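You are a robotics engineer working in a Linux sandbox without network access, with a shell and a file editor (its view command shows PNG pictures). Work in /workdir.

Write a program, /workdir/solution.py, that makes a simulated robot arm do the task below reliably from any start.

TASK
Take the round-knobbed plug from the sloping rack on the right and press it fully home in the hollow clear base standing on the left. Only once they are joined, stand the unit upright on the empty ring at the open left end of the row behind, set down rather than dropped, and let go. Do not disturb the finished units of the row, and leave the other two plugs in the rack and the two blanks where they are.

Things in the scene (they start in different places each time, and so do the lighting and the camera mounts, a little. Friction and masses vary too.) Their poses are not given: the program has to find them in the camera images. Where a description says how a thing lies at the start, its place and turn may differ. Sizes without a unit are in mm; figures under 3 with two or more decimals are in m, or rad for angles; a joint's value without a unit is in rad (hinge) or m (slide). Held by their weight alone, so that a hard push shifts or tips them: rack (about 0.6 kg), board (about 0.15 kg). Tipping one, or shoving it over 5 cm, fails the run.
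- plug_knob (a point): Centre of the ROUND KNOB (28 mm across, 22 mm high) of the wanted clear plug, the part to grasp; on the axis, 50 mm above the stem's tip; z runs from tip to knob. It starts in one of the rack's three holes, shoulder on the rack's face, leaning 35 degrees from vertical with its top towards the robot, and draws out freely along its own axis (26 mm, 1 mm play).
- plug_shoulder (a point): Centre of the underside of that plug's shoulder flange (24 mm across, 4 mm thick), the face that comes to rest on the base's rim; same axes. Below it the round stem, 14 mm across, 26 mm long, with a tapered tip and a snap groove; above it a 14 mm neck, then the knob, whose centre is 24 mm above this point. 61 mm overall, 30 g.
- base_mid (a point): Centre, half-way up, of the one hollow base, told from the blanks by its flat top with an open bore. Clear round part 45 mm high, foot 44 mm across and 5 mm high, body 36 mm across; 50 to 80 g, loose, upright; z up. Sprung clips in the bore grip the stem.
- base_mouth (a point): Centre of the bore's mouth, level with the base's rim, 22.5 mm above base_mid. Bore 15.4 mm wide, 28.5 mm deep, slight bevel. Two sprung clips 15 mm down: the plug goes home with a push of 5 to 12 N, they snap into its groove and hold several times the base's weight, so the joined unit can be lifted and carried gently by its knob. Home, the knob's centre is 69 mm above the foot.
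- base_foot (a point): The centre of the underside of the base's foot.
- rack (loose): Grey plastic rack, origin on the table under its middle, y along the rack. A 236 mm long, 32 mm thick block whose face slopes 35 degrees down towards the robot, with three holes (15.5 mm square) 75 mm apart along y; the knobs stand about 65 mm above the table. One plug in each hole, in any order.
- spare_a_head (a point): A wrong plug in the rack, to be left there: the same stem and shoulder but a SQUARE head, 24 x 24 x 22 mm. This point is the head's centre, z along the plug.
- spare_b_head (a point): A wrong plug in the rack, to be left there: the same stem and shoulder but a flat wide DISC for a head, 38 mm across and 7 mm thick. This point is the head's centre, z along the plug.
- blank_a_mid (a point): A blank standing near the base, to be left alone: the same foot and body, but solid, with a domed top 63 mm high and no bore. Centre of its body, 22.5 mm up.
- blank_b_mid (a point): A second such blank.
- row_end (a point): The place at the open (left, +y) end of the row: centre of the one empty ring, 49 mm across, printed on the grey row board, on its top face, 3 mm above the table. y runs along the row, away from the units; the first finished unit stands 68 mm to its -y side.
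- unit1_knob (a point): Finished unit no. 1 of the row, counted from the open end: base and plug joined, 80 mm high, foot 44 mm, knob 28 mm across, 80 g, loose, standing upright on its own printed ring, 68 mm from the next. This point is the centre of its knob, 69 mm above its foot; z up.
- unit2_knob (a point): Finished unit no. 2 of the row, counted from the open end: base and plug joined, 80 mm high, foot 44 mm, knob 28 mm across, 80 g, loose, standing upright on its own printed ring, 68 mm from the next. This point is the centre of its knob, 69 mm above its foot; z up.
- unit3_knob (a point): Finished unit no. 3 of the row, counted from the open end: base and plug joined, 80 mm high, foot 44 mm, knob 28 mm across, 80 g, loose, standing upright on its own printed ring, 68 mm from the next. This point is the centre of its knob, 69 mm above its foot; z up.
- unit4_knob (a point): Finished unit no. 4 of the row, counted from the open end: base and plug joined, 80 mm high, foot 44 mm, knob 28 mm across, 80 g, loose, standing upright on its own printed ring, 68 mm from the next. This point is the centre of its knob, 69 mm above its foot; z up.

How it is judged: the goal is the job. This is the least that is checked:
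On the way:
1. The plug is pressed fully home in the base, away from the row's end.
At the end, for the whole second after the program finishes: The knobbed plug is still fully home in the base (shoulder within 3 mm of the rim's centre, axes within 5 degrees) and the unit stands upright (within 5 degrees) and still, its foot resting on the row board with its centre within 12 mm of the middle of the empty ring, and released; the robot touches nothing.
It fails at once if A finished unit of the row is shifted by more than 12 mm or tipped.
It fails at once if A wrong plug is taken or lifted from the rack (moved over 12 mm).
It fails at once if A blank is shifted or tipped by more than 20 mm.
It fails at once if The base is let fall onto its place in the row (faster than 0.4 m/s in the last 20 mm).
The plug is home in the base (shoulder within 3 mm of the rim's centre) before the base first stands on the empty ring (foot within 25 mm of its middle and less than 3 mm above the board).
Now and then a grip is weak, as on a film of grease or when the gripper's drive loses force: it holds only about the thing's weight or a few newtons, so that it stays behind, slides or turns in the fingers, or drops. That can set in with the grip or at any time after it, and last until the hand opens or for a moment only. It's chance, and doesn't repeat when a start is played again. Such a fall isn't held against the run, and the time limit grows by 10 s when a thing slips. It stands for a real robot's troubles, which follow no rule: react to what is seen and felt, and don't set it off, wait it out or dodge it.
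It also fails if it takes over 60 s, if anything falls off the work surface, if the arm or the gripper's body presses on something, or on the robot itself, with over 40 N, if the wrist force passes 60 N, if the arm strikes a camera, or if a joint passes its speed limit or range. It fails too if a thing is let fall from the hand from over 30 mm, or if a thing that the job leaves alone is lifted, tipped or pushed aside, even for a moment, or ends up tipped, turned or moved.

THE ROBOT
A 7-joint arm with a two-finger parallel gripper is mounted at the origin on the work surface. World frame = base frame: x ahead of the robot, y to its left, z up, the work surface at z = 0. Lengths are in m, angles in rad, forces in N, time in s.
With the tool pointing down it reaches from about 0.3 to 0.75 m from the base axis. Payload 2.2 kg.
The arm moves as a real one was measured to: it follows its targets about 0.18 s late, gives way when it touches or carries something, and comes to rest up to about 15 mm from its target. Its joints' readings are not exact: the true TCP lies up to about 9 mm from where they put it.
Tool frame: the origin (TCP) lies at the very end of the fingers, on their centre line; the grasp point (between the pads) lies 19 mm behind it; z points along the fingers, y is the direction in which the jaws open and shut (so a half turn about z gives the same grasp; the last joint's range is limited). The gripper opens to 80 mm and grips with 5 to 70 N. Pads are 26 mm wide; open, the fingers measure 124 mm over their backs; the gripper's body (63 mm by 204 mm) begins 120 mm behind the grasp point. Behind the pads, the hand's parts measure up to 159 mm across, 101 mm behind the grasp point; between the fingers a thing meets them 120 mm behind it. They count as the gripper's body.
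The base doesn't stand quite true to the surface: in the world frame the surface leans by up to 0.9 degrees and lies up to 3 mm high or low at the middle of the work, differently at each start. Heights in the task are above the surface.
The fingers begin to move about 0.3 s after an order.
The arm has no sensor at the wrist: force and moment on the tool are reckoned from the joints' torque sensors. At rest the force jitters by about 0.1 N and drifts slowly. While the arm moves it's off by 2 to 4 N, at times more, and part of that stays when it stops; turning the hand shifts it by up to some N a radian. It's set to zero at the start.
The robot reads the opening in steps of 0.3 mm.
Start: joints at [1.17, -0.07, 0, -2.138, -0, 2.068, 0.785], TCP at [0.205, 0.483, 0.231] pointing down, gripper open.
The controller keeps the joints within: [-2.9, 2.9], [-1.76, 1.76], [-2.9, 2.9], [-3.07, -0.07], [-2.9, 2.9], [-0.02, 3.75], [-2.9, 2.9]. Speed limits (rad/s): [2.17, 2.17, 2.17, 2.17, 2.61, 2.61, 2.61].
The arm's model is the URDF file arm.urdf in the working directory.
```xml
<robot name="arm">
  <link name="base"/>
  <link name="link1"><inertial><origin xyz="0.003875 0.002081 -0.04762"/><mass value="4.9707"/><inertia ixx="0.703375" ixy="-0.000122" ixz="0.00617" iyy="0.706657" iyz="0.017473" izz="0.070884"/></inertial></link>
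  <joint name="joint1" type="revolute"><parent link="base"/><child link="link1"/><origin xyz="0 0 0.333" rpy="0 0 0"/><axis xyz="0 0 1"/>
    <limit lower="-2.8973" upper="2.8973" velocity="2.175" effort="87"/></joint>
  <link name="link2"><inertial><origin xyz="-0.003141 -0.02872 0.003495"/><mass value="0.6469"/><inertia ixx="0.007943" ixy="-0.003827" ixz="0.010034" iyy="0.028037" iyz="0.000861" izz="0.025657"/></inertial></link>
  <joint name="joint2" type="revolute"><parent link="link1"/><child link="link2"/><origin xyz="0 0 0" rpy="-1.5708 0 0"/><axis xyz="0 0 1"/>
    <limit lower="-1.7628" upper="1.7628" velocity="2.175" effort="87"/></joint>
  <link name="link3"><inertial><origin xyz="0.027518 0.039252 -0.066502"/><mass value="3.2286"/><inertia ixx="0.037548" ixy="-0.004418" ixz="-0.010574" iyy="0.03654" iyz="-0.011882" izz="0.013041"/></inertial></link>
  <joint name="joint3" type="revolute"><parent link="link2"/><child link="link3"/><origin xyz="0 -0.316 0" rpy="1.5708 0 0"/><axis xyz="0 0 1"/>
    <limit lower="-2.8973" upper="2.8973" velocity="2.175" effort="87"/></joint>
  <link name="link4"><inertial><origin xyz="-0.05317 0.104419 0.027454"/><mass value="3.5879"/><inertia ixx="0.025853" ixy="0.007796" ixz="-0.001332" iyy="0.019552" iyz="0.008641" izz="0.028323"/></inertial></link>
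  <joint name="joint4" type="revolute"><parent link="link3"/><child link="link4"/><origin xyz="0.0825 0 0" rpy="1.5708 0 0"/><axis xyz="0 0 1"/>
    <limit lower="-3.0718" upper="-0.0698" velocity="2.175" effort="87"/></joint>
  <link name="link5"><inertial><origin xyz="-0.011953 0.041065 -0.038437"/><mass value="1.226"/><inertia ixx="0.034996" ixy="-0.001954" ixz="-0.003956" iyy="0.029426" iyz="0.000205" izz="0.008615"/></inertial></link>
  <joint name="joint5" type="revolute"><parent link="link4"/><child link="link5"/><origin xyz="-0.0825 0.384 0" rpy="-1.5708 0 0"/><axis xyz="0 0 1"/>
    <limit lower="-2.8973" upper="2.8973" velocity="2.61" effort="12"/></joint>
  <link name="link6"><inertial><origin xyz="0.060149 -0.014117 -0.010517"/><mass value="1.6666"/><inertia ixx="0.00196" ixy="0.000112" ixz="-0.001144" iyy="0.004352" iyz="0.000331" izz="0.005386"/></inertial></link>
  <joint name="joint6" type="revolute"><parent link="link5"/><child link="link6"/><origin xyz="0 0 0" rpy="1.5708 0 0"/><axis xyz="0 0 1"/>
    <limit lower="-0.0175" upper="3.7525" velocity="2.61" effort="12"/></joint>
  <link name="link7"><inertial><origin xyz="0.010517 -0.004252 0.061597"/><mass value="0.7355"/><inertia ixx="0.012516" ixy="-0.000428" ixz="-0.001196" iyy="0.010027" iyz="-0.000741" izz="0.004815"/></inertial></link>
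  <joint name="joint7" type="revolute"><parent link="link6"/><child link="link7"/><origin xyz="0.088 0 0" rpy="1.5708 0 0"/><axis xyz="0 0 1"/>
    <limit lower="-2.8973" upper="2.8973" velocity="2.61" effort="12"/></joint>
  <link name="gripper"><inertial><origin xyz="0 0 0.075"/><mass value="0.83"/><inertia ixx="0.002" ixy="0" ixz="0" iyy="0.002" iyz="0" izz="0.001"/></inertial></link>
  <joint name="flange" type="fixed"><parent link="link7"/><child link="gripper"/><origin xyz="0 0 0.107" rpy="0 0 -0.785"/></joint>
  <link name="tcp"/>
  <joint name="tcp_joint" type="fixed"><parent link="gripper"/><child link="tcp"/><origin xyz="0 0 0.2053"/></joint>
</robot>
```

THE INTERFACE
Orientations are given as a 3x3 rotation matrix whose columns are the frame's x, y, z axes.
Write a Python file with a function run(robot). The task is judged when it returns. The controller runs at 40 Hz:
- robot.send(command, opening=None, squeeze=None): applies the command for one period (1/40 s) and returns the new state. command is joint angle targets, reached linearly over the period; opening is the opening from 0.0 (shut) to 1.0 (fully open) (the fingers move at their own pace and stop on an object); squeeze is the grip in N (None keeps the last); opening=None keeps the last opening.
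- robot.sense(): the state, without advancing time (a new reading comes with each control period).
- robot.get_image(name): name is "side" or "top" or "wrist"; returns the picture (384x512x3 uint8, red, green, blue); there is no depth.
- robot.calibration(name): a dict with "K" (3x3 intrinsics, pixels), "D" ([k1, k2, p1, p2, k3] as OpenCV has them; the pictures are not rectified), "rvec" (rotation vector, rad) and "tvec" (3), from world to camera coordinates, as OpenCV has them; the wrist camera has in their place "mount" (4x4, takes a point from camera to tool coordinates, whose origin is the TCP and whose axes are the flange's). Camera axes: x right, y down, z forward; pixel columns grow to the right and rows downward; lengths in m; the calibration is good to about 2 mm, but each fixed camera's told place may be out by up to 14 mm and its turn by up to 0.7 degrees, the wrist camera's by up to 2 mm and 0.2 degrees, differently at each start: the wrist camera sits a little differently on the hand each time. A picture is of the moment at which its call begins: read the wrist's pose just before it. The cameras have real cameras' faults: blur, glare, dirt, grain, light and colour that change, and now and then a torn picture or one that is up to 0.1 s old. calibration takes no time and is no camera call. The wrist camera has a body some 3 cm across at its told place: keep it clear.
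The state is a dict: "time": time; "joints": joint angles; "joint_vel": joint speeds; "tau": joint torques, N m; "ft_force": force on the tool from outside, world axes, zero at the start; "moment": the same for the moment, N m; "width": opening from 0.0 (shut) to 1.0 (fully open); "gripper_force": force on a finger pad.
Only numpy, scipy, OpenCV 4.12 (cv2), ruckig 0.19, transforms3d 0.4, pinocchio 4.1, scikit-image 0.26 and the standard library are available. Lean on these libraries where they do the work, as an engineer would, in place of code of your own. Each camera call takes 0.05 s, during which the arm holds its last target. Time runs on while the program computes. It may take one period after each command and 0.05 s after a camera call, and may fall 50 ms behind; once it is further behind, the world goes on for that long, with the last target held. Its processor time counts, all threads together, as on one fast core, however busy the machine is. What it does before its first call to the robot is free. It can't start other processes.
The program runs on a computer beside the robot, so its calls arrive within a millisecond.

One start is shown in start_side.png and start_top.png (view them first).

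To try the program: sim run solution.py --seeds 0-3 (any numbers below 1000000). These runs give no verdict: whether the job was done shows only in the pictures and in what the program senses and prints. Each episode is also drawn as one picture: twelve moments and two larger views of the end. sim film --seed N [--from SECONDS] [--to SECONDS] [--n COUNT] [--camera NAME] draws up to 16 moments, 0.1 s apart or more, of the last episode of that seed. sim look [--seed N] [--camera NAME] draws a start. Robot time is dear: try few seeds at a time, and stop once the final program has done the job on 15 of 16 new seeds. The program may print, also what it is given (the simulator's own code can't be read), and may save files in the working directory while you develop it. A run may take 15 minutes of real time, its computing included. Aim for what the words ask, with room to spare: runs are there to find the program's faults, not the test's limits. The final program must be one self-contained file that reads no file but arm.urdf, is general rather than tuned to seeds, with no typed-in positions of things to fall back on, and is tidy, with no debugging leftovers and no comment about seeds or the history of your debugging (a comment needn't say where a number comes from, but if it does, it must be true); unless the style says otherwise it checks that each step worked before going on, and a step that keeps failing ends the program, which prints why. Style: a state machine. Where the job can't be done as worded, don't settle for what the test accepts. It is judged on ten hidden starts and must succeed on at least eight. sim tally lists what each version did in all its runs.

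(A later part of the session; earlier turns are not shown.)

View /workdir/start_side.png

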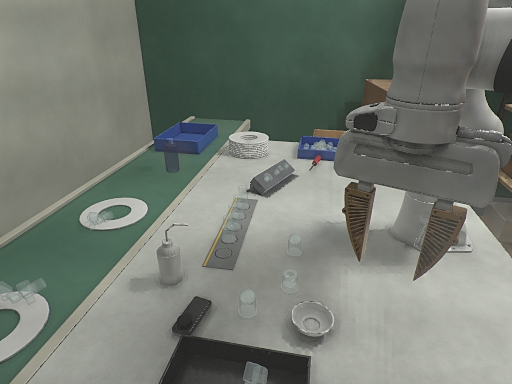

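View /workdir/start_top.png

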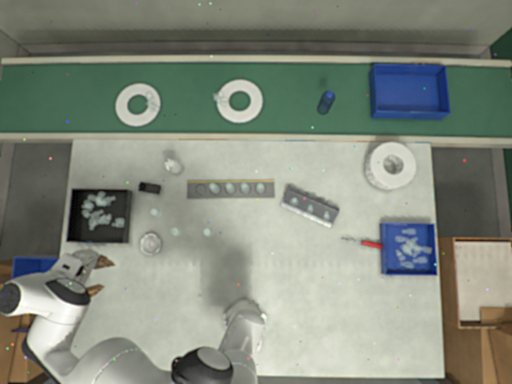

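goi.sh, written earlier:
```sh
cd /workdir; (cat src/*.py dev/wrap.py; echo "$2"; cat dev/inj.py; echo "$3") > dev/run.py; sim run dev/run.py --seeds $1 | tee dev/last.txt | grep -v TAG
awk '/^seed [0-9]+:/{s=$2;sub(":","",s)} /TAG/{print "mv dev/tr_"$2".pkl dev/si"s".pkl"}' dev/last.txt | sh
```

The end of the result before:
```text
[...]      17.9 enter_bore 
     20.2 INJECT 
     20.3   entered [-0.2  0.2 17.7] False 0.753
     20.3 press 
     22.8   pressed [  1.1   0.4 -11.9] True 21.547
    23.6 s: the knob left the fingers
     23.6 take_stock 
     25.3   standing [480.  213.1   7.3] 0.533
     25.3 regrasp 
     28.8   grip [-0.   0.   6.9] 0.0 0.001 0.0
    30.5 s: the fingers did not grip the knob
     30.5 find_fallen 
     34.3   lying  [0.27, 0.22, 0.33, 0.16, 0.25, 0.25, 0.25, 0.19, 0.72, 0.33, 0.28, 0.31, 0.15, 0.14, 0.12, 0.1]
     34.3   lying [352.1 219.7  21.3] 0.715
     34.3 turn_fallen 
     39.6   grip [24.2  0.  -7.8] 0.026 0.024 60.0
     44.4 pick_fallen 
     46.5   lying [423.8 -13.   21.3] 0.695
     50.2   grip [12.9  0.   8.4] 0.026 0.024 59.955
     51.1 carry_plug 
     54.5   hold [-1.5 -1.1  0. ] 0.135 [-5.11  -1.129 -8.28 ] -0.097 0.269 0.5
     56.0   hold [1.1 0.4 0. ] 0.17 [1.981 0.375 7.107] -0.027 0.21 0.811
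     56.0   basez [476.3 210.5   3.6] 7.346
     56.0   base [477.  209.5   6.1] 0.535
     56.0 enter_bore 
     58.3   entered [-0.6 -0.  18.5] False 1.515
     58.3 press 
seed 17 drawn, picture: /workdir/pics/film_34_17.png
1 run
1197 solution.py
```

```bash
cd /workdir && cat src/3task.py
```

```bash
cd /workdir && cat dev/last.txt | tail -80; cat dev/goi.sh; ls dev; sim film --seed 17 --from 19 --to 26 --camera wrist
```

```text
# ---------------------------------------------------------------- the job

class Job:
    """A state machine: each state is a method that does one step, checks it and returns the next state."""

    MAX_VISITS = 5
    # Places for the hand: the camera's viewpoints over the left of the table, and its bare middle.
    SURVEY = (hand_pose([0.35, 0.36, CRUISE], 0.3, 0.26), hand_pose([0.38, 0.16, CRUISE], 0.3, 0.26),
              hand_pose([0.48, 0.20, CRUISE], 0.0, 0.26))
    HUB = hand_pose([0.38, -0.05, CRUISE])
    BARE_SPOT = (0.43, -0.03)
    PICK_TILT = np.radians(45)

    def __init__(self, robot):
        self.robot, self.arm = robot, Arm(robot)
        self.optics = robot.calibration("wrist")
        self.mount = np.asarray(self.optics["mount"])
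        self.visits = Counter()
        self.trouble = "no reason is known"
        self.boards = self.racks = self.blanks = ()
        self.ring = self.base = self.rack = None
        self.heads = None       # head_scores, summed over the looks at the rack
        self.plug = None        # where the plug was last seen, or left the hand
        self.hold = None        # the plug in the tool frame
        self.width_felt = 0.0   # the gap at which the fingers last met something
        self.play = 0.0         # how much lower in the fingers than hold the plug may be
        self.in_bore = False    # whether the stem may be in the bore
        self.joined = False     # whether it has been pressed home

    def run(self):
        state = self.find_fixtures
        while state:
            self.current = state.__name__; say(self.current)
            self.visits[state] += 1
            if self.visits[state] > self.MAX_VISITS:
                raise Abort(f"{state.__name__} keeps failing: {self.trouble}")
            try:
                state = state()
            except Dropped:
                self.plug = self.arm.pose @ self.hold
                self.arm.move(self.arm.target @ shift(z=-0.03), opening=OPENING)
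                at_rack = state == self.draw_plug
                state = self.retry(self.grasp_plug if at_rack else self.take_stock, "the knob left the fingers")

    def retry(self, state, trouble):
        self.trouble = trouble
        print(f"{self.arm.state['time']:.1f} s: {trouble}")
        return state

    # -- sensing

    def picture(self, name):
        """The median of three frames, which drops a torn or stale one."""
        return np.sort([self.robot.get_image(name) for _ in range(3)], axis=0)[1]

    def look(self):
        self.arm.settle(0.003, 0.8)
        view = View(self.picture("wrist"), self.arm.pose @ self.mount, self.optics)
        view.hide_hand(self.arm.pose, self.arm.gap)
        return view

    def look_from(self, *poses, **options):
        self.arm.travel(*poses, **options)
        return self.look()

    def look_at(self, spot, back, right):
        """A slanting view of a place on the table, with the fingers down."""
        pose = hand_pose(spot[:3, 3] + [-back, -right, CRUISE], bearing(spot) / 2)
        return self.look_from(not_too_near(pose), opening=OPENING)

    def calibrate_mount(self, views):
        """Correct the wrist camera's told place by where it sees the open fingers."""
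        on_hand = [View(view.image, self.mount, self.optics) for view in views]
        offset, score = refine(on_hand, open_pads, np.eye(4), x=0.0015, y=0.0015)
        if score > 0.4:
            self.mount = np.linalg.inv(offset) @ self.mount
        for view in views:
            view.camera = view.tool @ self.mount

    def row_units(self):
        return [self.ring @ shift(y=-i * ROW_PITCH) for i in range(1, 5)]

    def is_free(self, place):
        """Whether a place on the table is off the rack and off every standing part."""
        x, y, _ = apply(np.linalg.inv(self.rack), place[:3, 3])
        standing = self.blanks + self.row_units() + ([] if self.joined else [self.base])
        return (abs(x) > 0.05 or abs(y) > 0.125) and all(apart(place, other) > 0.033 for other in standing)

    # -- handling

    def upright_over(self, place, height=0.0):
        """The tool pose that holds the plug upright, height above where it is home in a base at place.

        A hand that has to lean for this leans to the right, where there is room.
        """
        tilt = lean(self.hold)
        yaw = heading(self.ring) if abs(tilt) < 0.2 else bearing(place) + np.copysign(np.pi / 2, tilt)
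        shoulder = place[:3, 3] + [0, 0, BASE_HEIGHT + height]
        tool = hand_pose(shoulder, yaw, tilt)
        return tool @ shift(*-self.hold[:3, 3])

    def close_on(self, plug):
        """Close the fingers. True if they now squeeze something firmly."""
        self.width_felt = self.arm.grip(0.0)
        self.hold = np.linalg.inv(self.arm.pose) @ plug
        self.hold[1, 3] = 0.0
        self.arm.holding = 0.65 < self.arm.gap / KNOB_WIDTH < 1.1 and self.arm.state["gripper_force"] > SQUEEZE / 3
        say("  grip", self.hold, self.width_felt, self.arm.gap, self.arm.state["gripper_force"])
        return self.arm.holding

    def let_go(self):
        """Open the fingers and raise them clear of the knob."""
        self.plug = self.arm.pose @ self.hold
        self.arm.grip(OPENING)
        self.arm.rise(0.055)

    def touch_down(self, distance):
        """Lower the hand gently until it, or what it holds, is borne by something."""
        self.arm.settle(0.001, 0.4)
        self.arm.lower(distance, 4.5, self.arm.force[2], speed=0.015)
        self.arm.ease()

    def plug_is_firm(self, view):
        self.hold, slipped = fit_hold(view, plug_lines, self.hold, 0.003, 0.75)
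        return not slipped

    def unit_is_firm(self, view):
        self.hold, slipped = fit_hold(view.without(row_end, self.ring), unit_lines, self.hold, 0.0015, 0.65)
        return not slipped

    # -- states: finding the things

    def find_fixtures(self):
        """Rough places of the board and the rack, from above."""
        optics = self.robot.calibration("top")
        view = View(self.picture("top"), fixed_camera(optics), optics)
        self.boards = find_slabs(view, BOARD_SIZE, 0.0, np.radians(np.arange(-15, 16, 3)), (-0.15, 0.4))
        self.racks = find_slabs(view, (0.088, 0.24), 0.03, np.radians(np.arange(-64, 9, 4)), (-0.6, -0.15))
        if not self.boards or not self.racks:
            return self.retry(self.find_fixtures, "the top camera shows no board or no rack")
        return self.survey

    def survey(self):
        """Find the empty ring, the base and the blanks."""
        attempt = self.visits[self.survey] - 1
        views = [self.look_from(shift(0.012 * attempt, -0.025 * attempt) @ pose) for pose in self.SURVEY]
        self.calibrate_mount(views)
        self.ring, score = best(find_ring(views[-1], board) for board in self.boards[:1 + attempt])
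        say("  ring", self.ring, score)
        if score < 0.55:
            return self.retry(self.survey, "the row's rings were not found")
        parts = find_standing_parts(views, self.ring)
        evidence = np.array([hollowness(views, part) for part in parts])
        say("  parts", None, evidence)
        if len(parts) < 3 or evidence.max() < max(0.05, np.median(evidence) + 0.04):
            return self.retry(self.survey, "the base cannot be told from the blanks")
        self.base = parts.pop(evidence.argmax())
        self.blanks = parts
        return self.find_plug

    def find_plug(self):
        """Fit the rack and tell its three plugs apart."""
        guess = self.racks[(self.visits[self.find_plug] - 1) % len(self.racks)] @ shift(z=RACK_HOLE_HEIGHT)
        before = frame(guess[:3, 3], bearing(guess)) @ hand_pose([-0.09, 0, 0.08], 0, 0.2)
        view = self.look_from(before, opening=OPENING)
        self.rack, score = fit_rack(view, guess, 0.045)
        self.heads = head_scores(view, self.rack)
        say("  rack", self.rack, score, self.heads.round(2).tolist())
        if score < 0.6 or self.heads.max() < 0.35:
            return self.retry(self.find_plug, "no rack with plugs was found")
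        return self.grasp_plug

    # -- states: joining

    def grasp_plug(self):
        """Look again from the posture of the grasp, close on the knob and feel its width."""
        index = knob_hole(self.heads)
        view = self.look_from(hole(self.rack, index) @ GRASP @ shift(x=-0.03, z=-0.045))
        rack, score = fit_rack(view, self.rack, 0.015)
        if score < 0.55:
            return self.retry(self.find_plug, "the rack was lost from view")
        self.rack, heads = rack, head_scores(view, rack)
        say("  rack", self.rack, score, index, heads.round(2).tolist())
        if self.plug is not None and heads[index, 0] < 0.35:
            return self.retry(self.take_stock, "the plug is no longer in the rack")
        self.heads += heads
        if knob_hole(self.heads) != index:
            return self.retry(self.grasp_plug, "from close by, the knob is in another hole")
        self.arm.move(hole(rack, index) @ GRASP, 0.7)
        self.arm.settle()
        firm = self.close_on(hole(rack, index))
        square = 0.020 < self.width_felt < 0.0245
        if firm and not square:
            return self.draw_plug
        if square:
            self.heads[index, 0] -= 1.0
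        self.arm.grip(OPENING)
        self.arm.move(self.arm.target @ shift(z=-0.04))
        return self.retry(self.grasp_plug, "the fingers did not close firmly on a round knob")

    def draw_plug(self):
        """Pull along the plug's axis; should it stay behind, the fingers close up and Dropped is raised."""
        self.arm.move(self.arm.target @ shift(z=-STEM_LENGTH - 0.028), 0.6)
        return self.carry_plug

    def carry_plug(self):
        """Bring the plug near the base, then measure both in the same pictures."""
        height = CRUISE - BASE_HEIGHT
        route = [self.HUB] if self.arm.pose[1, 3] < self.HUB[1, 3] - 0.05 else []
        beside = not_too_near(shift(-0.07, -0.07) @ self.upright_over(self.base, height))
        first = self.look_from(*route, beside, pace=0.75)
        tilt = lean(self.hold)
        if not self.plug_is_firm(first) and abs(lean(self.hold) - tilt) > 0.1:
            return self.retry(self.carry_plug, "the plug has turned in the fingers")
        self.arm.move(shift(x=-0.035) @ self.upright_over(self.base, height - 0.01))
        second = self.look()
        self.plug_is_firm(second)
        base, score = fit_base([first, second], self.base)
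        say("  base", base, score)
        if score < 0.25:
            return self.retry(self.carry_plug, "the base is not where it was seen")
        self.base = base
        return self.enter_bore

    def enter_bore(self):
        """Lower the stem into the bore, short of the clips; any real force means that it has missed."""
        self.arm.move(self.upright_over(self.base, STEM_LENGTH + 0.010))
        self.arm.settle(0.0005, 0.7)
        rest = self.arm.force[2]
        self.in_bore = True
        blocked = self.arm.lower(0.020, 7.0, rest)
        say("  entered", self.arm.pose - self.upright_over(self.base), blocked, self.arm.force[2] - rest)
        if blocked:
            self.in_bore = False
            self.arm.ease()
            self.arm.rise(0.035)
            return self.retry(self.carry_plug, "the stem missed the bore")
        return self.press

    def press(self):
        """Push well past the clips' force; the plug is home if the hand stops at the shoulder's height."""
        rest = self.arm.force[2]
        for distance in (0.045, 0.015):     # twice, as the knock of bottoming can pass for the full force
            stopped = self.arm.lower(distance, 19.0, rest)
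            self.arm.wait(0.15, integrate=False)
        proud = (self.arm.pose @ self.hold)[2, 3] - (self.base @ SEATED)[2, 3]
        say("  pressed", self.arm.pose - self.upright_over(self.base), stopped, self.arm.force[2] - rest)
        self.arm.ease()
        self.joined = stopped and -0.006 < proud < 0.004 + self.play
        self.hold, self.play = self.hold @ shift(z=-np.clip(proud, 0.0, self.play)), 0.0
        if self.joined and abs(lean(self.hold)) < 0.1:
            return self.lift_unit
        self.let_go()
        return self.retry(self.take_stock, "the grip is too slanted to carry the unit" if self.joined else
                          f"the press ended {proud * 1000:+.0f} mm from home")

    # -- states: placing

    def lift_unit(self):
        """Lift a little and see that the base comes along."""
        self.base[:2, 3] = (self.arm.pose @ self.hold @ np.linalg.inv(SEATED))[:2, 3]
        self.arm.rise(LOW_CARRY)
        view = self.look()
        if not self.unit_is_firm(view):
            return self.retry(self.put_down, "the unit has slipped in the fingers")
        foot = view.tool @ self.hold @ np.linalg.inv(SEATED)
        lifted, left = clarity([view], body_lines, [foot, foot @ shift(z=-LOW_CARRY)], "outlines")
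        say("  lifted", None, lifted, left)
        if lifted < 0.8 * left:
            self.joined = False
            return self.retry(self.press, "the base stayed behind")
        return self.carry_unit

    def carry_unit(self):
        """Carry it low where there is a way, so that it stays standing should it drop."""
        route = low_route(self.base, self.ring, self.blanks + self.row_units())
        height = LOW_CARRY
        if route is None:
            route, height = [shift(y=self.ring[1, 3] - self.base[1, 3]) @ self.base], HIGH_CARRY
            self.arm.rise(HIGH_CARRY - LOW_CARRY)
        say("  route", None, height, [r[:2, 3].round(3).tolist() for r in route])
        for stop in route:
            self.arm.move(self.upright_over(frame([*stop[:2, 3], self.base[2, 3]]), height), 0.6)
        if route and height == LOW_CARRY and not self.unit_is_firm(self.look()):
            return self.retry(self.put_down, "the unit has slipped in the fingers")
        self.arm.move(self.upright_over(self.ring, height - BOARD_THICKNESS), 0.6)
        return self.aim_at_ring

    def aim_at_ring(self):
        """Fit the ring again from just above it, and bring the foot over its middle."""
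        view = self.look()
        ring, score = fit_ring(view, self.ring)
        say("  ring", ring, score)
        if score < 0.45:
            return self.retry(self.aim_at_ring, "the row's rings were lost from view")
        self.ring = ring
        if not self.unit_is_firm(view):
            return self.retry(self.put_down, "the unit has slipped in the fingers")
        self.arm.move(self.upright_over(ring, 0.008), 0.7)
        return self.put_down

    def put_down(self):
        """Stand the unit upright on what is below it, and let go."""
        foot = self.arm.pose @ self.hold @ np.linalg.inv(SEATED)
        floor = self.ring[2, 3] if on_board(self.ring, foot) else self.base[2, 3]
        if abs(foot[2, 3] - floor - 0.008) > 0.006 or abs(foot[2, 2]) < np.cos(0.05):
            self.arm.move(self.upright_over(frame([*foot[:2, 3], floor]), 0.008), 0.7)
        self.touch_down(0.022)
        say("  down", self.arm.pose @ self.hold @ np.linalg.inv(SEATED), floor)
        self.let_go()
        return self.take_stock

    def take_stock(self):
        """With the hand empty, see how the base and the plug stand, and go on from there."""
        if not (self.joined or self.in_bore):
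            return self.find_fallen
        spot = frame([*self.plug[:2, 3], self.base[2, 3]])
        view = self.look_at(spot, 0.10, 0.11 if self.visits[self.take_stock] % 2 else 0.07)
        if on_board(self.ring, spot):
            self.ring, _ = fit_ring(view, self.ring)
            spot[2, 3] = self.ring[2, 3]
        view = view.without(row_end, self.ring)
        base, score = find_standing_base(view, spot, self.blanks + self.row_units())
        say("  standing", base, score)
        if score < (0.10 if on_board(self.ring, spot) else 0.25):   # its lines are fainter on the grey board
            return self.retry(self.find_fallen, "the base does not stand where the knob was let go")
        self.base = base
        if self.joined and apart(base, self.ring) < 0.007:
            print(f"Done: the unit stands {apart(base, self.ring) * 1000:.1f} mm from the ring's middle.")
            return None
        return self.regrasp

    # -- states: recovering

    def regrasp(self):
        """Grasp afresh the plug in the base; one that may rest on the clips is taken that much higher."""
        play = 0.0 if self.joined else CLIP_TRAVEL
        grasp = frame(self.base[:3, 3], heading(self.ring)) @ SEATED @ shift(z=play) @ GRASP
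        self.arm.travel(shift(z=0.045) @ grasp)
        self.arm.move(grasp, 0.8)
        self.arm.settle()
        if self.close_on(grasp @ np.linalg.inv(GRASP)):
            self.play = play
            return self.lift_unit if self.joined else self.press
        empty = self.arm.gap < KNOB_WIDTH / 2
        self.in_bore = not empty
        self.let_go()
        return self.retry(self.find_fallen if empty else self.take_stock, "the fingers did not grip the knob")

    def find_fallen(self):
        """Look for the plug, or the whole unit, lying on the table."""
        attempt = self.visits[self.find_fallen] - 1
        spot = frame([*self.plug[:2, 3], self.base[2, 3]])
        views = [self.look_at(spot, 0.13 + 0.03 * attempt, right) for right in (0.06, -0.04)]
        plug, score = find_lying(views, self.joined, spot, self.is_free)
        say("  lying", plug, score)
        if score < 0.47:
            return self.retry(self.take_stock, "nothing is seen lying where the knob was lost")
        self.plug = plug
        if not all(self.is_free(plug @ KNOB @ shift(y=y)) for y in (-0.03, 0.03)):
            raise Abort("what fell lies too close to other things to be picked up without moving them")
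        return self.pick_fallen if self.has_room_to_slant() else self.turn_fallen

    def slanted(self, back, up):
        """A slanting tool pose by the lying knob, with the camera on the side of the plug's tip."""
        knob = frame((self.plug @ KNOB)[:3, 3], heading(self.plug))
        return knob @ hand_pose([-back, 0, up], 0, self.PICK_TILT)

    def has_room_to_slant(self):
        """Whether the slanting hand is within reach and would stay over the bare middle of the table."""
        under = [self.slanted(back, 0.0) @ shift(y=y) for back in (0.0, 0.04, 0.08, 0.12) for y in (-0.05, 0.0, 0.05)]
        bare = all(self.is_free(place) and place[1, 3] < 0.28 and not on_board(self.ring, place) for place in under)
        return bare and self.arm.can_reach(self.slanted(0.06, 0.05), self.slanted(0.0, 0.0), self.slanted(0.0, CRUISE))

    def turn_fallen(self):
        """Lay it on the bare middle of the table, tip to the left, where a slanting grasp has room."""
        flip = 0.0 if abs(wrap(heading(self.plug) - bearing(self.plug)) - 1.0) < 2.0 else np.pi
        tips = hand_pose((self.plug @ KNOB)[:3, 3] - [0, 0, 0.008], heading(self.plug) + flip)
        self.arm.travel(shift(z=0.09) @ tips)
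        self.arm.move(tips, 0.6)
        self.arm.settle(0.002, 0.4)
        if not self.close_on(self.plug):
            self.let_go()
            return self.retry(self.find_fallen, "the fingers missed the lying knob")
        place = hand_pose([*self.BARE_SPOT, tips[2, 3] + 0.004], np.pi / 2 + flip)
        self.arm.rise(0.085)
        self.arm.travel(shift(z=0.085) @ place)
        self.arm.move(place, 0.6)
        self.let_go()
        return self.pick_fallen

    def pick_fallen(self):
        """Grasp it at a slant; leaning the hand as far the other way then brings it upright."""
        self.plug = lying(self.plug, self.joined)
        self.plug[2, 3] = self.base[2, 3] + KNOB_WIDTH / 2
        self.plug, score = fit_lying([self.look_from(self.slanted(0.06, 0.05))], self.joined, self.plug)
        say("  lying", self.plug, score)
        if score < 0.33:
            return self.retry(self.find_fallen, "it has rolled away")
        corner = PAD_WIDTH / 2 * np.sin(self.PICK_TILT)     # how far the pads' lowest corner is below the TCP
        self.arm.move(self.slanted(-corner, corner - 0.006), 0.7)
        self.touch_down(0.025)
        self.plug[2, 3] += self.arm.pose[2, 3] - corner + KNOB_WIDTH / 2 - (self.plug @ KNOB)[2, 3]
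        self.arm.rise(0.002)
        if not self.close_on(self.plug):
            self.let_go()
            return self.retry(self.find_fallen, "the fingers missed the lying knob")
        self.arm.rise(CRUISE)
        if not self.joined:
            return self.carry_plug
        self.unit_is_firm(self.look())
        self.arm.travel(self.upright_over(frame([*self.plug[:2, 3], self.base[2, 3]]), 0.05))
        return self.put_down


def run(robot):
    job = Job(robot)
    try:
        job.run()
    except Abort as reason:
        print(f"Stopped: {reason}")
```

```text
seed 17: stopped at 60.00 s: out of time (60.0 s, 1.86 s of it while the program computed)
  peaks (forces smoothed over 0.04 s; joint_speed as a share of its limit): {'wrist_N': 22.83, 'joint_speed': 0.7}
  printed:
    TAG 5194443
      0.0 find_fixtures 
      0.2 survey 
      5.5   ring [700.2 168.7   7.5] 0.975
      6.0   parts  [ 0.003  0.166 -0.05 ]
      6.0 find_plug 
      8.1   rack [ 514.3 -446.5   47. ] 0.897 [[0.24, 0.17, 0.47], [0.46, 0.45, 0.34], [0.45, 0.23, 0.24]]
      8.1 grasp_plug 
      9.8   rack [ 520.  -448.7   33.6] 0.868 2 [[0.23, 0.13, 0.04], [0.3, 0.3, 0.11], [0.74, 0.34, 0.26]]
     12.6   grip [-2.   0.   8.3] 0.051 0.024 60.894
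     12.6 draw_plug 
     13.7 carry_plug 
     16.6   hold [ 1.9 -1.1  0. ] 0.302 [-1.363 -1.133  0.418] -0.09 0.37 0.816
     17.9   hold [ 0.  0. -0.] 0.295 [-2.826 -0.009  1.146] -0.091 0.38 0.776
     17.9   basez [480.8 214.    5. ] 8.509
     17.9   base [481.5 213.9   7.3] 0.503
     17.9 enter_bore 
     20.2 INJECT 
     20.3   entered [-0.2  0.2 17.7] False 0.753
     20.3 press 
     22.8   pressed [  1.1   0.4 -11.9] True 21.547
    23.6 s: the knob left the fingers
     23.6 take_stock 
     25.3   standing [480.  213.1   7.3] 0.533
     25.3 regrasp 
     28.8   grip [-0.   0.   6.9] 0.0 0.001 0.0
    30.5 s: the fingers did not grip the knob
     30.5 find_fallen 
     34.3   lying  [0.27, 0.22, 0.33, 0.16, 0.25, 0.25, 0.25, 0.19, 0.72, 0.33, 0.28, 0.31, 0.15, 0.14, 0.12, 0.1]
     34.3   lying [352.1 219.7  21.3] 0.715
     34.3 turn_fallen 
     39.6   grip [24.2  0.  -7.8] 0.026 0.024 60.0
     44.4 pick_fallen 
     46.5   lying [423.8 -13.   21.3] 0.695
     50.2   grip [12.9  0.   8.4] 0.026 0.024 59.955
     51.1 carry_plug 
     54.5   hold [-1.5 -1.1  0. ] 0.135 [-5.11  -1.129 -8.28 ] -0.097 0.269 0.5
     56.0   hold [1.1 0.4 0. ] 0.17 [1.981 0.375 7.107] -0.027 0.21 0.811
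     56.0   basez [476.3 210.5   3.6] 7.346
     56.0   base [477.  209.5   6.1] 0.535
     56.0 enter_bore 
     58.3   entered [-0.6 -0.  18.5] False 1.515
     58.3 press 
seed 17 drawn, picture: /workdir/pics/film_34_17.png
1 run
cd /workdir; (cat src/*.py dev/wrap.py; echo "$2"; cat dev/inj.py; echo "$3") > dev/run.py; sim run dev/run.py --seeds $1 | tee dev/last.txt | grep -v TAG
awk '/^seed [0-9]+:/{s=$2;sub(":","",s)} /TAG/{print "mv dev/tr_"$2".pkl dev/si"s".pkl"}' dev/last.txt | sh
a_arm.py
b_edge.py
b_top.py
b_view.py
build.sh
c0.pkl
c_shape.py
common.py
ctl.py
d_match.py
e0.pkl
g1.pkl
g10.pkl
g4.pkl
g5.pkl
g8.pkl
g9.pkl
go.sh
goi.sh
h.pkl
head.py
ident.py
inj.py
kin.py
kin2.py
kin3.py
kin4.py
last.txt
lib.py
m_side.png
m_top.png
m_wrist.png
o.png
o0.png
o1.png
p0.py
p1.py
p2.py
p3.py
rect.py
run.py
s0.pkl
s1.pkl
s10.pkl
s2.pkl
s3.pkl
s4.pkl
s5.pkl
s8.pkl
s9.pkl
show.py
si11.pkl
si12.pkl
si13.pkl
si14.pkl
si15.pkl
si16.pkl
si17.pkl
si9.pkl
t_cl.py
t_f.py
t_fin.py
t_g.py
t_h.py
t_hand.py
t_hold.py
t_ly.py
t_ly2.py
t_parts.py
t_rack.py
t_rack2.py
t_rz.py
t_top.py
t_x.py
top
topdet.py
wrap.py
z.py
picture: /workdir/pics/part_0_17.png
```

View /workdir/pics/part_0_17.png

```bash
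cd /workdir && cat src/0head.py src/1arm.py dev/inj.py; tail -5 dev/run.py
```

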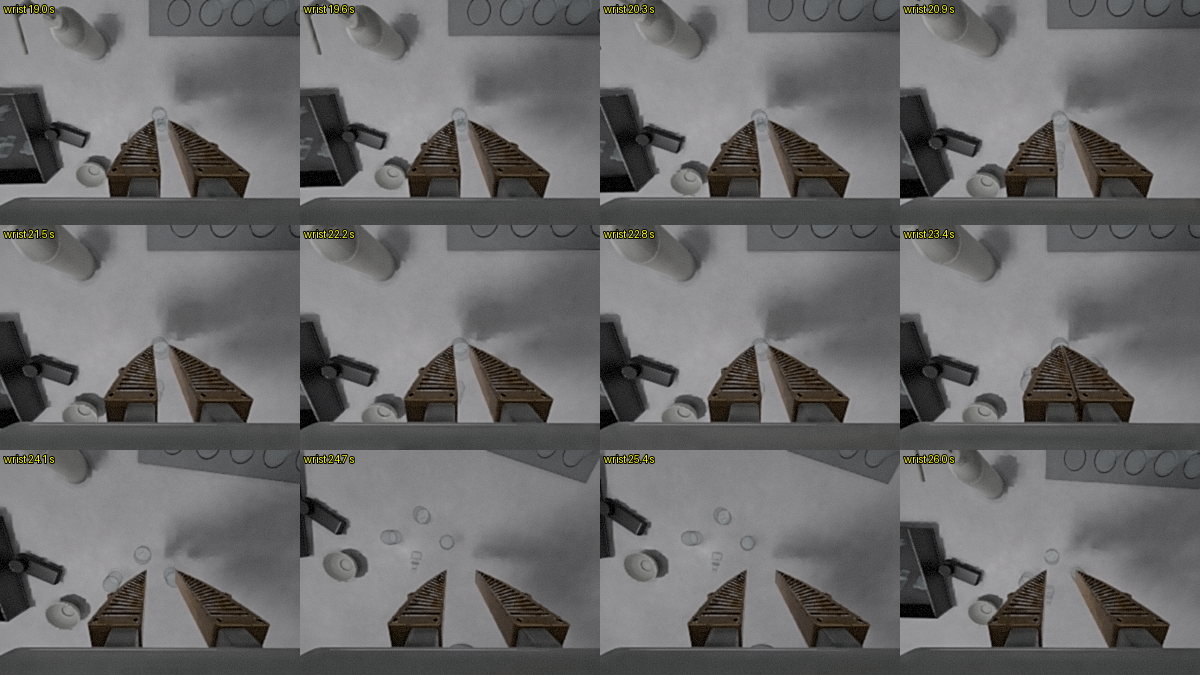

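```text
"""Join the round-knobbed plug to the hollow base and stand the unit on the row's empty ring.

The clear parts are found by fitting their projected outlines to wrist pictures. The joint readings
err differently in each posture, so every thing is looked at again from close by before it is touched.

Frames: a plug's origin is under its shoulder, a base's is under its foot; z runs up their axes.
"""
from collections import Counter, deque
from functools import cached_property
from itertools import permutations, product

import cv2
import numpy as np
import pinocchio as pin
from scipy.interpolate import BPoly, CubicSpline
from scipy.spatial.transform import Rotation
from skimage.feature import peak_local_max

DT = 1 / 40
MAX_GAP = 0.080
PAD_WIDTH = 0.026
OPENING = 0.65              # share of MAX_GAP that clears a knob and its neighbours
SQUEEZE = 60.0
BASE_HEIGHT = 0.045
STEM_LENGTH = 0.026
CLIP_TRAVEL = 0.009         # how far from home a plug rests on the clips
KNOB_CENTRE = 0.024
KNOB_WIDTH = 0.028
TIP_CLEARANCE = 0.007       # of the finger tips above the shoulder of a grasped plug
RACK_TILT = np.radians(35)
RACK_HOLE_HEIGHT = 0.046
RACK_HOLES = (0.075, 0.0, -0.075)
ROW_PITCH = 0.068
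BOARD_SIZE = (0.087, 0.402)
BOARD_THICKNESS = 0.003
RING_OFFSET = 2 * ROW_PITCH  # from the middle of the board
CRUISE = 0.12               # height at which the fingers, or a held plug's shoulder, clear all parts
LOW_CARRY, HIGH_CARRY = 0.016, 0.078    # of a unit's foot: round the blanks, or over them
LINE_INSET = 0.001          # the dark line round a clear part shows this far inside its outline


class Abort(Exception):
    """The job cannot go on."""


class Dropped(Exception):
    """The knob has left the fingers."""


# ---------------------------------------------------------------- geometry

FLIP = np.diag([1.0, -1.0, -1.0, 1.0])


def frame(position, yaw=0.0, tilt=0.0):
    """Pose turned by yaw about the vertical, its z axis leaning back by tilt."""
    T = np.eye(4)
    T[:3, :3] = Rotation.from_euler("ZY", [yaw, -tilt]).as_matrix()
    T[:3, 3] = position
    return T


def hand_pose(position, yaw=0.0, tilt=0.0):
    """Tool pose with the fingers down, swung forward by tilt; the camera is on the yaw side."""
    return frame(position, yaw, tilt) @ FLIP


def shift(x=0.0, y=0.0, z=0.0):
    return frame([x, y, z])


def apply(T, points):
    return np.asarray(points) @ T[:3, :3].T + T[:3, 3]


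def wrap(angle):
    return (angle + np.pi) % (2 * np.pi) - np.pi


def heading(T):
    """The yaw of a frame, whatever its tilt."""
    return np.arctan2(-T[0, 1], T[1, 1])


def bearing(T):
    return np.arctan2(T[1, 3], T[0, 3])


def apart(A, B):
    """Horizontal distance between two poses."""
    return np.linalg.norm(A[:2, 3] - B[:2, 3])


def not_too_near(T):
    """The pose, moved out from the robot's axis if the elbow could not fold that far."""
    return shift(*T[:2, 3] * max(0.0, 0.33 / np.linalg.norm(T[:2, 3]) - 1)) @ T


def displaced(pose, steps):
    """The pose moved by each row of steps: three shifts and a rotation vector, in its own frame."""
    moves = np.tile(np.eye(4), (len(steps), 1, 1))
    moves[:, :3, 3] = steps[:, :3]
    moves[:, :3, :3] = Rotation.from_rotvec(steps[:, 3:]).as_matrix()
    return pose @ moves


GRASP = hand_pose([0, 0, TIP_CLEARANCE])    # the tool in the plug's frame
SEATED = shift(z=BASE_HEIGHT)               # the plug in the base's frame, when home
KNOB = shift(z=KNOB_CENTRE)                 # the knob's centre in the plug's frame


# ---------------------------------------------------------------- arm

def minimum_jerk(steps):
    u = np.linspace(0, 1, steps + 1)[1:]
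    return u ** 3 * (10 - 15 * u + 6 * u * u)


class Arm:
    """Cartesian moves, with an outer loop that takes out the joints' lag and friction."""

    LEAD, GAIN, INTEGRAL_GAIN = 0.11, 0.8, 4.0
    JOINT_STIFFNESS = np.diag([10.6, 21.5, 43.0, 17.6, 18.0, 23.4, 3.8])
    TOOL_STIFFNESS = np.diag([322.0] * 3 + [10.4] * 3)
    FRICTION = 0.8 * np.array([0.34, 0.89, 0.49, 0.93, 0.39, 0.41, 0.29])
    ELBOW_UPRIGHT = np.array([0, 0, 2e-5, 0, 1e-6, 0, 0])
    FOREARM_UNTWISTED = np.array([0, 0, 1e-6, 0, 2e-5, 0, 0])
    JOINT_SPEED = np.array([1.3] * 4 + [1.85] * 3)
    JOINT_ACCELERATION = 4.5

    def __init__(self, robot):
        self.robot = robot
        self.model = pin.buildModelFromUrdf("arm.urdf")
        self.data = self.model.createData()
        self.tcp = self.model.getFrameId("tcp")
        self.flange = self.model.getFrameId("gripper")
        self.state = robot.sense()
        self.q = np.array(self.state["joints"])
        self.due = deque([self.q] * 3, maxlen=3)
        self.integral = np.zeros(7)
        self.forces = deque([self.state["ft_force"]], maxlen=3)
        self.holding = False

    def fk(self, q):
        pin.framesForwardKinematics(self.model, self.data, q)
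        return self.data.oMf[self.tcp].homogeneous.copy()

    def jacobian(self, q, frame_id):
        return pin.computeFrameJacobian(self.model, self.data, q, frame_id, pin.LOCAL_WORLD_ALIGNED)

    def ik(self, T, q, rounds=3, posture=np.zeros(7)):
        """Joints near q that give T; posture weighs how hard each joint is drawn to zero."""
        for _ in range(rounds):
            now, J = self.fk(q), self.jacobian(q, self.tcp)
            error = np.r_[T[:3, 3] - now[:3, 3], pin.log3(T[:3, :3] @ now[:3, :3].T)]
            dq = np.linalg.solve(J.T @ J + np.diag(posture + 1e-6), J.T @ error - posture * q)
            q = q + dq * min(1.0, 0.3 / (np.abs(dq).max() + 1e-9))
        return q

    def solve(self, T):
        """Joints for T. Fingers that point outwards bring the wrist near a singularity: then the elbow swings."""
        outwards = T[:2, 2] @ T[:2, 3] / np.linalg.norm(T[:2, 3])
        posture = self.FOREARM_UNTWISTED if outwards > 0.2 else self.ELBOW_UPRIGHT
        turn = wrap(bearing(T) - heading(T @ FLIP))
        q = np.array([bearing(T), 0.4, 0.0, -2.2, 0.0, 2.6 + outwards / 2, 0.785 + turn])
        return self.ik(T, self.ik(T, q, 25, posture))

    def reaches(self, q, T):
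        low, high = self.model.lowerPositionLimit, self.model.upperPositionLimit
        return np.all((low + 0.08 < q) & (q < high - 0.08)) and np.abs(self.fk(q) - T).max() < 0.002

    @property
    def pose(self):
        return self.fk(np.array(self.state["joints"]))

    @property
    def target(self):
        return self.fk(self.q)

    @property
    def force(self):
        return np.mean(self.forces, axis=0)

    @property
    def gap(self):
        return self.state["width"] * MAX_GAP

    def step(self, q=None, integrate=True, **grip):
        """One control period. Brakes and raises Dropped if the fingers close up while holding."""
        q = self.q if q is None else q
        speed = (q - self.q) / DT
        error = self.due[0] - self.state["joints"]
        if integrate and np.abs(speed).max() < 0.15:
            self.integral += self.INTEGRAL_GAIN * DT * np.clip(error, -0.004, 0.004)
            self.integral = np.clip(self.integral, -0.05, 0.05)
        J = self.jacobian(q, self.flange)
        stiffness = self.JOINT_STIFFNESS + J.T @ self.TOOL_STIFFNESS @ J
        friction = self.FRICTION * np.clip(error / 0.002 + speed / 0.02, -1, 1)
        command = q + self.LEAD * speed + self.GAIN * error + self.integral + np.linalg.solve(stiffness, friction)
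        self.state = self.robot.send(command, **grip)
        self.forces.append(self.state["ft_force"])
        self.q = q
        self.due.append(q)
        if self.holding and self.gap < 0.6 * KNOB_WIDTH:
            self.holding = False
            for share in np.linspace(1, 0, 8)[1:]:
                self.step(self.q + share * speed * DT)
            raise Dropped

    def wait(self, seconds, **options):
        for _ in range(round(seconds / DT)):
            self.step(**options)

    def can_reach(self, *poses):
        return all(self.reaches(self.solve(T), T) for T in poses)

    def timed(self, waypoints, pace):
        """Minimum-jerk run through joint waypoints, timed by its length and its joint speeds."""
        strides = np.linalg.norm(np.diff(waypoints, axis=0), axis=1) + 1e-6
        spline = CubicSpline(np.r_[0, np.cumsum(strides)] / strides.sum(), waypoints)
        samples = spline(np.linspace(0, 1, 21))
        length = np.linalg.norm(np.diff([self.fk(q)[:3, 3] for q in samples], axis=0), axis=1).sum()
        unit_run = spline(minimum_jerk(40))
        speed = np.abs(np.diff(unit_run, axis=0) * 40 / self.JOINT_SPEED).max()
        acceleration = np.abs(np.diff(unit_run, 2, axis=0) * 40 ** 2 / self.JOINT_ACCELERATION).max()
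        duration = max((0.2 + 2.0 * np.sqrt(length)) / pace, speed, np.sqrt(acceleration))
        return spline(minimum_jerk(int(duration / DT) + 1))

    def move(self, goal, pace=1.0, **grip):
        """Short move along a straight line."""
        start, waypoints = self.target, [self.q]
        turn = pin.log3(goal[:3, :3] @ start[:3, :3].T)
        for s in np.linspace(0, 1, 9)[1:]:
            T = start + s * (goal - start)
            T[:3, :3] = pin.exp3(s * turn) @ start[:3, :3]
            waypoints.append(self.ik(T, waypoints[-1]))
            if not self.reaches(waypoints[-1], T):
                raise Abort(f"the arm cannot reach {T[:3, 3].round(3)}")
        for q in self.timed(waypoints, pace):
            self.step(q, **grip)

    def travel(self, *poses, pace=1.0, **grip):
        """Long move to the last pose, bending towards the others; the posture blends in joint space."""
        postures = [self.q] + [self.solve(T) for T in poses]
        for q, T in zip(postures[1:], poses):
            if not self.reaches(q, T):
                raise Abort(f"the arm cannot reach {T[:3, 3].round(3)}")
        waypoints, points = (BPoly(np.array(controls)[:, None], [0, 1])(np.linspace(0, 1, 15))
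                             for controls in (postures, [self.fk(q)[:3, 3] for q in postures]))
        for q, point in zip(waypoints, points):
            for _ in range(2):
                q += np.linalg.pinv(self.jacobian(q, self.tcp)[:3]) @ (point - self.fk(q)[:3, 3])
        for q in self.timed(waypoints, pace):
            self.step(q, **grip)

    def settle(self, tolerance=0.0007, timeout=1.0):
        for _ in range(round(timeout / DT)):
            self.step()
            off = np.linalg.norm(self.pose[:3, 3] - self.target[:3, 3])
            if off < tolerance and np.abs(self.state["joint_vel"]).max() < 0.015:
                return

    def lower(self, distance, limit, rest, speed=0.02):
        """Sink until the upward force, less its reading at rest, passes limit. True if it did."""
        start = self.target
        for depth in np.arange(1, distance / speed / DT + 1) * speed * DT:
            load = self.force[2] - rest
            if load > limit:
                return True
            self.step(self.ik(shift(z=-depth) @ start, self.q), integrate=load < 3)
        return False

    def rise(self, height, **grip):
        self.move(shift(z=height) @ self.target, **grip)

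    def ease(self):
        """Take the load off a contact by bringing the target back to where the arm is."""
        for q in np.linspace(self.q, self.state["joints"], 11)[1:]:
            self.step(q, integrate=False)

    def grip(self, opening):
        """Order the fingers and wait until they have stopped. Returns the gap at which they first touched."""
        self.holding = False
        gaps, touch = deque(maxlen=5), 0.0
        self.wait(0.3, opening=opening, squeeze=SQUEEZE, integrate=False)
        for _ in range(round(1.5 / DT)):
            self.step(integrate=False)
            gaps.append(self.gap)
            if self.state["gripper_force"] > 0.3:
                touch = max(touch, self.gap)
            if len(gaps) == gaps.maxlen and np.ptp(gaps) < 0.0004:
                break
        return touch



_st=Arm.step;_I=dict(n=0,job=None)
_ji=Job.__init__
def _j(self,r):_ji(self,r);_I['job']=self
Job.__init__=_j
def _s2(self,*a,**k):
    j=_I['job'];cur=getattr(j,'current','');p=self.pose[:3,3]
    if _I['n']==0 and eval(WHEN):_I['n']=1;say('INJECT')
    if 0<_I['n']<=LONG+1:
        k=dict(k,opening=WIDE if _I['n']<=LONG else 0.0);_I['n']+=1
    _st(self,*a,**k)
Arm.step=_s2
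    if 0<_I['n']<=LONG+1:
        k=dict(k,opening=WIDE if _I['n']<=LONG else 0.0);_I['n']+=1
    _st(self,*a,**k)
Arm.step=_s2
```

```bash
cd /workdir && sim film --seed 17 --from 20.1 --to 21.2 --n 12 --camera wrist; grep -n "WHEN" dev/run.py | head -3; python3 -c "
import cv2,glob,os
f=sorted(glob.glob('pics/part_*_17.png'),key=os.path.getmtime)[-1];print(f)
im=cv2.imread(f);h,w=im.shape[:2];H,W=h//3,w//4
import numpy as np
t=[cv2.resize(im[r*H+90:r*H+200,c*W+110:c*W+210],None,fx=3,fy=3,interpolation=cv2.INTER_CUBIC) for r in range(3) for c in range(4)]
cv2.imwrite('dev/o.png',np.vstack([np.hstack(t[i*4:i*4+4]) for i in range(3)]))"
```

View /workdir/dev/o.png

```text
picture: /workdir/pics/part_1_17.png
1236:WHEN='cur=="enter_bore" and p[2]-j.base[2,3]<.074';LONG=90;WIDE=.358
1244:    if _I['n']==0 and eval(WHEN):_I['n']=1;say('INJECT')
pics/part_1_17.png
```

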